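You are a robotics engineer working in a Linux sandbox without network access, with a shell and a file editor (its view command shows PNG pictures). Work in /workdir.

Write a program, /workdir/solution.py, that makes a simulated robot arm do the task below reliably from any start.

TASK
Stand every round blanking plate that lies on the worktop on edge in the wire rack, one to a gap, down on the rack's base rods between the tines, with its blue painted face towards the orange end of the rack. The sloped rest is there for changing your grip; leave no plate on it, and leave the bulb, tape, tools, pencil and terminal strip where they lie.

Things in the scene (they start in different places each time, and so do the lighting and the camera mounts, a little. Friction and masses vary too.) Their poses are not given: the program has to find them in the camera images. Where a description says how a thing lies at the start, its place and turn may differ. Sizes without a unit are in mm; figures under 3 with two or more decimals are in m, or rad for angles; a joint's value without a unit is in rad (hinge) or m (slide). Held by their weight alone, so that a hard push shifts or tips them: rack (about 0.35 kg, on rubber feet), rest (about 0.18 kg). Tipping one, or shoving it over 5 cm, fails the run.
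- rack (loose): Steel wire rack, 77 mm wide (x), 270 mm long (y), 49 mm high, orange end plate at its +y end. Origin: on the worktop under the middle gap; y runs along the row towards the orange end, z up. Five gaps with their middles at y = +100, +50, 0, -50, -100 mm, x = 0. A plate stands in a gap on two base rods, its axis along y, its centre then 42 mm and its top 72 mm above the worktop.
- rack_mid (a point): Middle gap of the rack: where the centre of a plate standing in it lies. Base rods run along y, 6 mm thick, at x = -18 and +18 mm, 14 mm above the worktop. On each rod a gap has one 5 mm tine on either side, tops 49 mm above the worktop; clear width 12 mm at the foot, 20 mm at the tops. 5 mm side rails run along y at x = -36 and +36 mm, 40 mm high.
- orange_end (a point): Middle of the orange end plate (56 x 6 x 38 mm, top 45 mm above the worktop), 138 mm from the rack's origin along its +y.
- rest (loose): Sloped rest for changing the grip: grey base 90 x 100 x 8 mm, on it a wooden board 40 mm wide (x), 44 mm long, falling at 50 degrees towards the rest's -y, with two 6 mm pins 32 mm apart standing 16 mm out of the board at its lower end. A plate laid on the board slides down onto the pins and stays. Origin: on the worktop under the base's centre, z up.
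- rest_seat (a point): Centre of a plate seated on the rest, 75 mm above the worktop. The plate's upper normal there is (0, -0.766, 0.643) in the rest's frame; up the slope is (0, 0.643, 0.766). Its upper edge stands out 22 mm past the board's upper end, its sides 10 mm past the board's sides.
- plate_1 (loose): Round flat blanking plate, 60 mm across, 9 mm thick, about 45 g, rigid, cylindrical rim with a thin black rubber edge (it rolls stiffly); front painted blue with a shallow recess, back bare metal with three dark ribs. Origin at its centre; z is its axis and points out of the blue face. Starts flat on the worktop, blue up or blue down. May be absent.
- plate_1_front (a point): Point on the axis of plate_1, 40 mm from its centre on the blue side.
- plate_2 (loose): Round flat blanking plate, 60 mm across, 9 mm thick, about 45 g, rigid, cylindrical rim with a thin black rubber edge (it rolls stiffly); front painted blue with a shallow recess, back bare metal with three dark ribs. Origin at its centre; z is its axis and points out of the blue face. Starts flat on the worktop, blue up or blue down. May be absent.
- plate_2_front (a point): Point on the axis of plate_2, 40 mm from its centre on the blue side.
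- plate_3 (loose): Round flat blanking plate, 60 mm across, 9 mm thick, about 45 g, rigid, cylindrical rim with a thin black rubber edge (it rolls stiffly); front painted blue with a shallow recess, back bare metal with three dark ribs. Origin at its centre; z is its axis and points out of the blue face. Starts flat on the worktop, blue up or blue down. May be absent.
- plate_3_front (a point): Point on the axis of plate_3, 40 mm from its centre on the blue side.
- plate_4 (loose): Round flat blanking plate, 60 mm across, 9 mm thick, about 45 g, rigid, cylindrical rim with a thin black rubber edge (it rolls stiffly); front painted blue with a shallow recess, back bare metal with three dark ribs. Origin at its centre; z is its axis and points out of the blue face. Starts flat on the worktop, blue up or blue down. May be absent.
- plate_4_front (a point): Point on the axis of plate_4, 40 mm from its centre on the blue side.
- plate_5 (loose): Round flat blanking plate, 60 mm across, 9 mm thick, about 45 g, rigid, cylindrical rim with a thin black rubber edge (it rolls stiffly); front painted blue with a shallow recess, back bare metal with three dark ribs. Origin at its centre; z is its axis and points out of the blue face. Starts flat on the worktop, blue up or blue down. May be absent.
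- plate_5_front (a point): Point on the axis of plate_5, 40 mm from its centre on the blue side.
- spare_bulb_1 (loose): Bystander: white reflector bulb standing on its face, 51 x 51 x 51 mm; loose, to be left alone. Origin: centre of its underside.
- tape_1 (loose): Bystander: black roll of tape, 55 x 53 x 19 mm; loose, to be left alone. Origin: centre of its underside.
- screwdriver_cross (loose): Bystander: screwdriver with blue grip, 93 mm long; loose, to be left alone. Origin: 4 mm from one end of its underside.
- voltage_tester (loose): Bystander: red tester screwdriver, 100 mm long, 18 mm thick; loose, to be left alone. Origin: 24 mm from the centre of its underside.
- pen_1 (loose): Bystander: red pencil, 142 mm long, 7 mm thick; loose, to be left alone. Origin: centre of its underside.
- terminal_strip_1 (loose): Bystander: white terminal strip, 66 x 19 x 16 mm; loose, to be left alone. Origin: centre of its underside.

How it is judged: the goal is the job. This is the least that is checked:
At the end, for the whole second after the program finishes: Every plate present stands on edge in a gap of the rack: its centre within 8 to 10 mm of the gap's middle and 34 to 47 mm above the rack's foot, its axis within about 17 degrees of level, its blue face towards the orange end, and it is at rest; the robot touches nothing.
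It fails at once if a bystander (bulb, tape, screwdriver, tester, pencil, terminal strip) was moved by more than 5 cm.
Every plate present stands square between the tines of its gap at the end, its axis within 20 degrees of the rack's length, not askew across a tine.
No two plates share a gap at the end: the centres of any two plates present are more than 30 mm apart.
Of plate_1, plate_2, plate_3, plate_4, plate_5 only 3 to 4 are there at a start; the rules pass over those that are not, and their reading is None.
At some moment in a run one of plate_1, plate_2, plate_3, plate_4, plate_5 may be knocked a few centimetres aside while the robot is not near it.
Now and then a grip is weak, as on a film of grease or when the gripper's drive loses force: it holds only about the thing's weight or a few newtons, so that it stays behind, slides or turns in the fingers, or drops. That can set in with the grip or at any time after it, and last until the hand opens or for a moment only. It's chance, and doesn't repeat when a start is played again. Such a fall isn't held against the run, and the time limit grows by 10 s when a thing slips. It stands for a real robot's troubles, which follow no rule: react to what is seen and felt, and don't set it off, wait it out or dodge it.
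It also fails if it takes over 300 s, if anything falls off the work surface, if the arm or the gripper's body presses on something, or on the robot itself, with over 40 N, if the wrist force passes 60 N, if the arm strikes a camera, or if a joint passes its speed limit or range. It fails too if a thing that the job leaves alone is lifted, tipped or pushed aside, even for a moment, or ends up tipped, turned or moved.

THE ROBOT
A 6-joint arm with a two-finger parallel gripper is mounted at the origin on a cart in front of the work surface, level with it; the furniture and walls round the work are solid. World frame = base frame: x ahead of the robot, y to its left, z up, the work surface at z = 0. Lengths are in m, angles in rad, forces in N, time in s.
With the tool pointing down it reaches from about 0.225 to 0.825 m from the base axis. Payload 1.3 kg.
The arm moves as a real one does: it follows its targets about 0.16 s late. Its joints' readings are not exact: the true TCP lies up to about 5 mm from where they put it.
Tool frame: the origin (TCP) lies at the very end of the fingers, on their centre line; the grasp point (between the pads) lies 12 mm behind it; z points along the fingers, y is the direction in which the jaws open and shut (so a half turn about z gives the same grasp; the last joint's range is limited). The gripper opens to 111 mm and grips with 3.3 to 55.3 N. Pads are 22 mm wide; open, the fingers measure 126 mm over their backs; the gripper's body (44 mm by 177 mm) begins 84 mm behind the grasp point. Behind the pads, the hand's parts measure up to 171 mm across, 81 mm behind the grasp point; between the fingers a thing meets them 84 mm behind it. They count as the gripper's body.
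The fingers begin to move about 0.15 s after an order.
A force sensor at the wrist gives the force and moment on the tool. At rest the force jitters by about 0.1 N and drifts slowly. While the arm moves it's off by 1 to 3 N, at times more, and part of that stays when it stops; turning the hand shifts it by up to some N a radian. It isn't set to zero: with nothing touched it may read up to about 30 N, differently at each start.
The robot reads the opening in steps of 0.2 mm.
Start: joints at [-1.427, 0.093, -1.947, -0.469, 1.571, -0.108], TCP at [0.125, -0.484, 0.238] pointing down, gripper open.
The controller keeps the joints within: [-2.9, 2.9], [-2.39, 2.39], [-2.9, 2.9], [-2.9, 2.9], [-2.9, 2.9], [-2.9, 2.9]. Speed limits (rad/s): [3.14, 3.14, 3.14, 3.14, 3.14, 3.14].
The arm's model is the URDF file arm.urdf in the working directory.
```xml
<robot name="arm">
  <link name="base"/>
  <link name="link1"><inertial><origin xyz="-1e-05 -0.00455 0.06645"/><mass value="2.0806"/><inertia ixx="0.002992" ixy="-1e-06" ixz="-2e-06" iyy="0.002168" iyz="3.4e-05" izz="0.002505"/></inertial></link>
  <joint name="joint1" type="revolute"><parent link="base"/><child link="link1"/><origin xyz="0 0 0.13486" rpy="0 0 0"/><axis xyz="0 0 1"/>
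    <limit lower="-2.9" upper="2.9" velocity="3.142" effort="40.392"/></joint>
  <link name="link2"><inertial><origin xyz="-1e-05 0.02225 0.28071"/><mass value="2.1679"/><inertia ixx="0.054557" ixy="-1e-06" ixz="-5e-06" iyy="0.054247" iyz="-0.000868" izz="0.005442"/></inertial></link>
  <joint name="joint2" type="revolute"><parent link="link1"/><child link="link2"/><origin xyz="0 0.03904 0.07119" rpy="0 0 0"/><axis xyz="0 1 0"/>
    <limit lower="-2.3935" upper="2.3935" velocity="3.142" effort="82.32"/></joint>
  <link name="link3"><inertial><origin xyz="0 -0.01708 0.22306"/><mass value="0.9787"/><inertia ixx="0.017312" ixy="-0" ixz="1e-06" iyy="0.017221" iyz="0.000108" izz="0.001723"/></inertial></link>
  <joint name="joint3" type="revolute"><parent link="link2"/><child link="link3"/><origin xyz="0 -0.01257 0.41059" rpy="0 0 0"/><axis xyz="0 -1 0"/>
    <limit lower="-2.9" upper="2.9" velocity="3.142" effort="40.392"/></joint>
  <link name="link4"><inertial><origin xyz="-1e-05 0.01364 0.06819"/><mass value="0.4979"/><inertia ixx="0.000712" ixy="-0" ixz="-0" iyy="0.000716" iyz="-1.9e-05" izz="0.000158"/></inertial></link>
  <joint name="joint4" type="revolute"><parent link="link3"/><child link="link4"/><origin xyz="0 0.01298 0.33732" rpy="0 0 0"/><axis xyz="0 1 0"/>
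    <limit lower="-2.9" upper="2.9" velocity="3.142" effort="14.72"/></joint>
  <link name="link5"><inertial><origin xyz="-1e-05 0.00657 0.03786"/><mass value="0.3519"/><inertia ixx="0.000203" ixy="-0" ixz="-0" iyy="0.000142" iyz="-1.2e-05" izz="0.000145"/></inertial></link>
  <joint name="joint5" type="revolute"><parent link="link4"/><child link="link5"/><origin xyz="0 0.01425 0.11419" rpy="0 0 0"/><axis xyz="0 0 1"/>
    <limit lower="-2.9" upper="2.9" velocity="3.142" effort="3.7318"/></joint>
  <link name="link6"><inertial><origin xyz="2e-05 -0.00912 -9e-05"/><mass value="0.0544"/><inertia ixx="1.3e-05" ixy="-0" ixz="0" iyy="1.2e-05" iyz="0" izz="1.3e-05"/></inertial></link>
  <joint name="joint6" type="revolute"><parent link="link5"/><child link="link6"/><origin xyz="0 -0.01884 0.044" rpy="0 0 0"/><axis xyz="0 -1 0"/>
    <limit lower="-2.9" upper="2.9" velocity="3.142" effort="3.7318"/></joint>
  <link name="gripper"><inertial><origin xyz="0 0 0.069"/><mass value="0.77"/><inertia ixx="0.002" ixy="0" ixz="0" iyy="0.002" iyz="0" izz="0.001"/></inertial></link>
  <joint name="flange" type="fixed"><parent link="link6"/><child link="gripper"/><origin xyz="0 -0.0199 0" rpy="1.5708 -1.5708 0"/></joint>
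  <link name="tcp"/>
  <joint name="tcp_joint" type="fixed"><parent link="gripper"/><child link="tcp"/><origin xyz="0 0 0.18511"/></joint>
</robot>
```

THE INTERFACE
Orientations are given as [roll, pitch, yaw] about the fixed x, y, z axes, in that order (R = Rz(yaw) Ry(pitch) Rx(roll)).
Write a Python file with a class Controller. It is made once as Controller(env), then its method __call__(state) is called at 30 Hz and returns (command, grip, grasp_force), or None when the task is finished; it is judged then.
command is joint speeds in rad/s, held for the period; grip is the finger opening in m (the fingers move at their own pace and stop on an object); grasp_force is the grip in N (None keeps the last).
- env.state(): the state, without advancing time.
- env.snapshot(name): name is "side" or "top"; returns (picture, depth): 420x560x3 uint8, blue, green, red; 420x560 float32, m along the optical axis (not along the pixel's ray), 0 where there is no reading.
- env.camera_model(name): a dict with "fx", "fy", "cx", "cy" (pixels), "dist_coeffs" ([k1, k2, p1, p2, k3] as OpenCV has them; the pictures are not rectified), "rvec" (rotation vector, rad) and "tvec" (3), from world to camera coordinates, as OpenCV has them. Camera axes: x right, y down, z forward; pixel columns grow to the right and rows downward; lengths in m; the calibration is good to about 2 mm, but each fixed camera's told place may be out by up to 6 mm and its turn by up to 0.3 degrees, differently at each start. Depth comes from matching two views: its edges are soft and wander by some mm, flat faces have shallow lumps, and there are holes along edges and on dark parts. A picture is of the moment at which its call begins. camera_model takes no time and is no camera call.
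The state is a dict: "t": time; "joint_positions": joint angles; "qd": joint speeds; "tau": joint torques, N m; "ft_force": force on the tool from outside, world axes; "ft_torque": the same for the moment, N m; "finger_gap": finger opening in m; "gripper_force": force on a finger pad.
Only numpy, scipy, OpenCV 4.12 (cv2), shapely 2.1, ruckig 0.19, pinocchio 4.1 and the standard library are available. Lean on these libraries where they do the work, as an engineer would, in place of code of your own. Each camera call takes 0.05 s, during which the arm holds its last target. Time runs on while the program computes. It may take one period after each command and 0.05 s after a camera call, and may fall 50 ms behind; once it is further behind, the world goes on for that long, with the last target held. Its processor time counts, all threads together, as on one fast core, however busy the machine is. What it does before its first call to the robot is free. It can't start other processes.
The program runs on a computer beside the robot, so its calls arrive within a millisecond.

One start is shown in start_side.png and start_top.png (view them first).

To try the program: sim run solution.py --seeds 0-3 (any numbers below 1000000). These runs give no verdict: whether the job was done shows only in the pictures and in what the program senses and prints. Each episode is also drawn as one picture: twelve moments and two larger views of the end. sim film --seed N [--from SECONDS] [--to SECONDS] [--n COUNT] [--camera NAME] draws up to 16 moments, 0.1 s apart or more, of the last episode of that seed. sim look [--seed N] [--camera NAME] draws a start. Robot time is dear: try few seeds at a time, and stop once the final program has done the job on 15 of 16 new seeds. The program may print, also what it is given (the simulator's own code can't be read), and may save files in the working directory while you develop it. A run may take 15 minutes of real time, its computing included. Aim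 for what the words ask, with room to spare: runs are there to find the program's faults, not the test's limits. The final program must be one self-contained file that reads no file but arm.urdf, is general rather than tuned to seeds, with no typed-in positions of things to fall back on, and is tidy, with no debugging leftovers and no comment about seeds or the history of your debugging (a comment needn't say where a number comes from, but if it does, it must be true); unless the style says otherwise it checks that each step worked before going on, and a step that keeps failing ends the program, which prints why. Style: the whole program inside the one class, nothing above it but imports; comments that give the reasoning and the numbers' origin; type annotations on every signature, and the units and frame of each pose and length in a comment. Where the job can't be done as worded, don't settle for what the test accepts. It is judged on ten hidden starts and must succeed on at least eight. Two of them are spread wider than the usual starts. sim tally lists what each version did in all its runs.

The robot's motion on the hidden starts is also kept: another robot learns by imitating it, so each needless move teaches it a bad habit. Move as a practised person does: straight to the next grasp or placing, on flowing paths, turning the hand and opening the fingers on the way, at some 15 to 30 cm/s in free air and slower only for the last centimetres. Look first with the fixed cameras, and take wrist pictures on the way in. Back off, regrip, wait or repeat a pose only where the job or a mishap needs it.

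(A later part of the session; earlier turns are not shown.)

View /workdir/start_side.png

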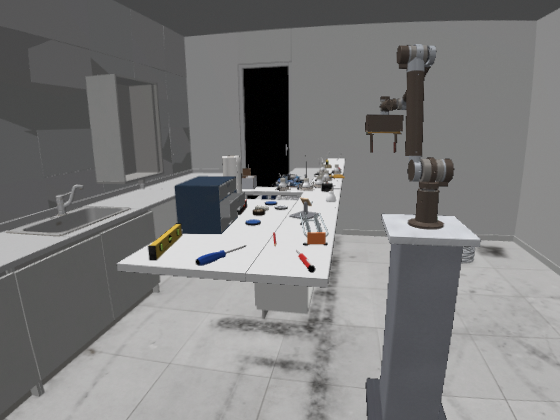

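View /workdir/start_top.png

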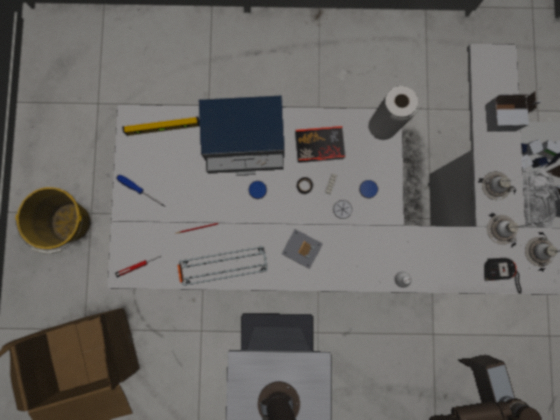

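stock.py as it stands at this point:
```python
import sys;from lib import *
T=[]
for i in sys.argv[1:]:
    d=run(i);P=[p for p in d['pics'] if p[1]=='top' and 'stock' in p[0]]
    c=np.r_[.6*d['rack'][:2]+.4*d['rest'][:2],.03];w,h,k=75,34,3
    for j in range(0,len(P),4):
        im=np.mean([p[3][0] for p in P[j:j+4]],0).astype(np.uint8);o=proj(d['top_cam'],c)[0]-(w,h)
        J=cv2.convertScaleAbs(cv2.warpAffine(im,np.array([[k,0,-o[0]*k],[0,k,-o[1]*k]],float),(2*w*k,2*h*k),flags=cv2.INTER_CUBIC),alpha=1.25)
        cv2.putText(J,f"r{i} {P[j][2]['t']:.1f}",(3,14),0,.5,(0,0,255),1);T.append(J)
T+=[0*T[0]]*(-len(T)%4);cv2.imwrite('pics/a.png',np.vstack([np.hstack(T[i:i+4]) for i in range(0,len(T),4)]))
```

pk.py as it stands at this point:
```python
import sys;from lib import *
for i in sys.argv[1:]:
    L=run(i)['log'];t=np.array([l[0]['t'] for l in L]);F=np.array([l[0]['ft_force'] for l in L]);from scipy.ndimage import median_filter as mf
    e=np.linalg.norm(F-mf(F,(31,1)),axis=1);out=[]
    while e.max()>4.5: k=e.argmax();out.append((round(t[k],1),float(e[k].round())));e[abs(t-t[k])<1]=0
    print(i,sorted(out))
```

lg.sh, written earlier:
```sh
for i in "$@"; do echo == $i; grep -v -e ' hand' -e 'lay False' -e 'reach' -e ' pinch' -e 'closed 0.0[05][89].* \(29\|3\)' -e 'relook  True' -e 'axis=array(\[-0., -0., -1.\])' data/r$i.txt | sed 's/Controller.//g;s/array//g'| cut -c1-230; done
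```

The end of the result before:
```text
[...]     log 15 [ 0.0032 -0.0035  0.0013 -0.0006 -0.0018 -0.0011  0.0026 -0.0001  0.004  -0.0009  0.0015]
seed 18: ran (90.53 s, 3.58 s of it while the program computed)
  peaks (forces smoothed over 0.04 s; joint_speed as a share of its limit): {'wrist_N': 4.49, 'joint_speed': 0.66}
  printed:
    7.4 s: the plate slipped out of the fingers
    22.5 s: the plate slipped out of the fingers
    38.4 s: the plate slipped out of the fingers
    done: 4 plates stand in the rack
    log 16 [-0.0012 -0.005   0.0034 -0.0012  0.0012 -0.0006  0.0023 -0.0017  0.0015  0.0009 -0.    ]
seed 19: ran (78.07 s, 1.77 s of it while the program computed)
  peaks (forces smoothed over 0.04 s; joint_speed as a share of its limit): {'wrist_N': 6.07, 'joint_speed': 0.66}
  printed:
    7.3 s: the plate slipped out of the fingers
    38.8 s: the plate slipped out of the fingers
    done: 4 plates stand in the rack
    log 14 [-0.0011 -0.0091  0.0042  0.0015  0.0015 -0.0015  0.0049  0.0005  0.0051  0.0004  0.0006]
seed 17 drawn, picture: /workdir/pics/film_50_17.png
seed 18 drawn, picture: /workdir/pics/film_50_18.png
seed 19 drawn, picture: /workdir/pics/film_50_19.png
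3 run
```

```bash
cd /workdir; sh lg.sh 14 15 16 | grep -v -e 'touch False' -e 'stand False' -e 'refit' -e plates | cut -c1-150; python3 stock.py 14 15 16; python3 pk.py 14 15 16; grep hand data/r14.txt | head -12
```

View /workdir/pics/a.png

```text
== 14
0.00 rest [ 0.4583 -0.1015  0.1539] 7.687523365020752 rack [ 0.4723  0.3273 -0.2146] 41.64484405517578
4.19 touch True True -0.0011 -0.0014
6.91 DROP
7.34 MISHAP the plate slipped out of the fingers
9.78 seated [0.0006 0.0046] -1090.64
9.78 stock [] [-0.1, -0.05, 0.0, 0.05, 0.1] [Plate(centre=([ 0.5527, -0.2014,  0.0045]), normal=([0., 0., 1.]), blue_up=False, place='flat'), Plate(ce
17.16 stand True 0.0029
23.54 DROP
24.76 seated [ 0.0003 -0.0001] -1107.47
34.86 relook KNOCK True 22.0
38.36 DROP
38.83 MISHAP the plate slipped out of the fingers
41.49 seated [ 0.0554 -0.0686] -207.27
41.49 fallen (np.int64(325), np.int64(228)) [ 0.5128 -0.1478  0.0094] [ 0.0325 -0.1627  0.9861] -1383 1800
41.49 stock [0.05, 0.0] [-0.1, -0.05, 0.1] [Plate(centre=([ 0.5529, -0.2017,  0.0045]), normal=([0., 0., 1.]), blue_up=False, place='flat'), Plate(cen
41.49 grip Grip(axis=([-0.0325,  0.1627, -0.9861]), jaw=([0.832 , 0.5512, 0.0635]), opening=0.082, by_rim=True) 0.0104
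46.48 retrieve True -0.003697353379998862
51.41 seated [ 0.0019 -0.0007] -1073.17
66.76 seated [-0.0011 -0.0021] -706.18
76.22 seated [ 0.0075 -0.024 ] 898.71
76.22 stock [0.05, 0.0, -0.05, -0.1] [0.1] []
== 15
0.00 rest [ 0.4134 -0.1186 -0.1449] 7.285979270935059 rack [ 0.5677  0.1066 -0.0705] 42.16914749145508
4.63 touch True True -0.0014 -0.0018
6.32 DROP
6.78 MISHAP the plate slipped out of the fingers
9.38 seated [ 0.0145 -0.1108] 0.0
9.38 stock [] [-0.1, -0.05, 0.0, 0.05, 0.1] [Plate(centre=([ 0.4555, -0.265 ,  0.0045]), normal=([0., 0., 1.]), blue_up=False, place='flat'), Plate(ce
12.81 WEAK
13.89 WEAK
18.23 seated [ 0.    -0.003] -1026.69
23.62 DROP
24.11 MISHAP the plate slipped out of the fingers
27.24 seated [ 0.0623 -0.114 ] 0.0
27.24 fallen (np.int64(212), np.int64(202)) [0.5752 0.2056 0.0381] [0.1359 0.9907 0.0102] -727 2280
27.24 blue 0.1 84
27.24 stock [0.1] [-0.1, -0.05, 0.0, 0.05] [Plate(centre=([ 0.4555, -0.265 ,  0.0045]), normal=([0., 0., 1.]), blue_up=False, place='flat'), Plate(cen
35.48 seated [ 0.0011 -0.0023] -1007.31
39.32 DROP
39.78 MISHAP the plate slipped out of the fingers
41.98 seated [ 0.0145 -0.1108] 0.0
41.98 stock [0.1] [-0.1, -0.05, 0.0, 0.05] [Plate(centre=([0.4345, 0.0105, 0.0045]), normal=([0., 0., 1.]), blue_up=True, place='flat'), Plate(centre=
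48.40 seated [ 0.0011 -0.0028] -1131.26
57.17 relook KNOCK True 23.0
62.95 seated [ 0.0017 -0.0024] -707.31
66.08 WEAK
78.25 seated [-0.0002 -0.0023] -816.34
87.38 seated [ 0.0274 -0.105 ] 0.0
87.38 stock [0.1, 0.0, -0.05, -0.1] [0.05] []
== 16
0.00 rest [0.5219 0.0472 0.4681] 8.203815460205078 rack [ 0.4863  0.2887 -0.2061] 54.50892639160156
4.28 touch True True -0.0014 -0.0018
6.92 DROP
7.39 MISHAP the plate slipped out of the fingers
10.29 seated [ 0.0145 -0.1108] -22.73
10.29 stock [] [-0.1, -0.05, 0.0, 0.05, 0.1] [Plate(centre=([ 0.492 , -0.1999,  0.0045]), normal=([0., 0., 1.]), blue_up=False, place='flat'), Plate(c
17.12 seated [-0.0002 -0.0001] -1020.45
22.02 DROP
22.53 MISHAP the plate slipped out of the fingers
25.60 seated [ 0.0268 -0.1442] 0.0
25.60 fallen (np.int64(175), np.int64(233)) [0.4966 0.3354 0.0428] [0.1815 0.9818 0.0557] -906 2220
25.60 blue 0.05 104
25.60 stock [0.05] [-0.1, -0.05, 0.0, 0.1] [Plate(centre=([ 0.4918, -0.2   ,  0.0045]), normal=([0., 0., 1.]), blue_up=False, place='flat'), Plate(cen
34.12 seated [-0.0015  0.001 ] -1037.18
37.95 DROP
38.42 MISHAP the plate slipped out of the fingers
40.68 seated [-0.    -0.054] 698.35
40.68 fallen (np.int64(257), np.int64(215)) [0.5476 0.0827 0.0111] [0.0351 0.0328 0.9988] -622 2760
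40.68 stock [0.05] [-0.1, -0.05, 0.0, 0.1] [Plate(centre=([ 0.492 , -0.2   ,  0.0045]), normal=([0., 0., 1.]), blue_up=False, place='flat'), Plate(cen
40.68 grip Grip(axis=([-0.0351, -0.0328, -0.9988]), jaw=([ 0.9358,  0.3499, -0.0444]), opening=0.082, by_rim=True) 0.0033
46.58 retrieve True -0.003111465496303152
51.14 seated [-0.0003 -0.0021] -760.8
65.26 seated [-0.0008  0.0003] -739.69
79.84 seated [-0.0006 -0.0011] -763.83
88.64 seated [ 0.0623 -0.114 ] 0.0
88.64 stock [0.05, 0.0, -0.05, -0.1] [0.1] []
14 [(np.float64(4.2), 11.0), (np.float64(7.3), 5.0), (np.float64(35.2), 6.0)]
15 [(np.float64(2.8), 5.0), (np.float64(4.7), 9.0), (np.float64(33.1), 5.0)]
16 [(np.float64(4.3), 7.0), (np.float64(46.7), 5.0)]
1.91 hand [4.3 5.7] [4.3 5.7] 0.35
4.66 hand [6.1 8.5] [1.6 2.8] 0.28
12.56 hand [ 5.4 10.2] [0.6 1.9] 0.17
15.57 hand [1.8 8.9] [-2.3 -3.4] 0.28
17.26 hand [1.7 8.8] [-0.9 -1.1] 0.23
18.94 hand [ 2.  12.3] [-0.9  3.2] 0.28
20.99 hand [ 4.1 10.3] [0.1 0.4] 0.22
24.04 hand [5.7 8.4] [0.1 0.2] 0.23
27.68 hand [ 5.4 10.2] [1.2 1.3] 0.18
30.52 hand [1.9 9.2] [-0.1 -0.9] 0.22
32.27 hand [2.3 8.8] [ 0.1 -1.2] 0.21
34.86 hand [ 3.4 13.1] [-1.1  3.5] 0.29
```

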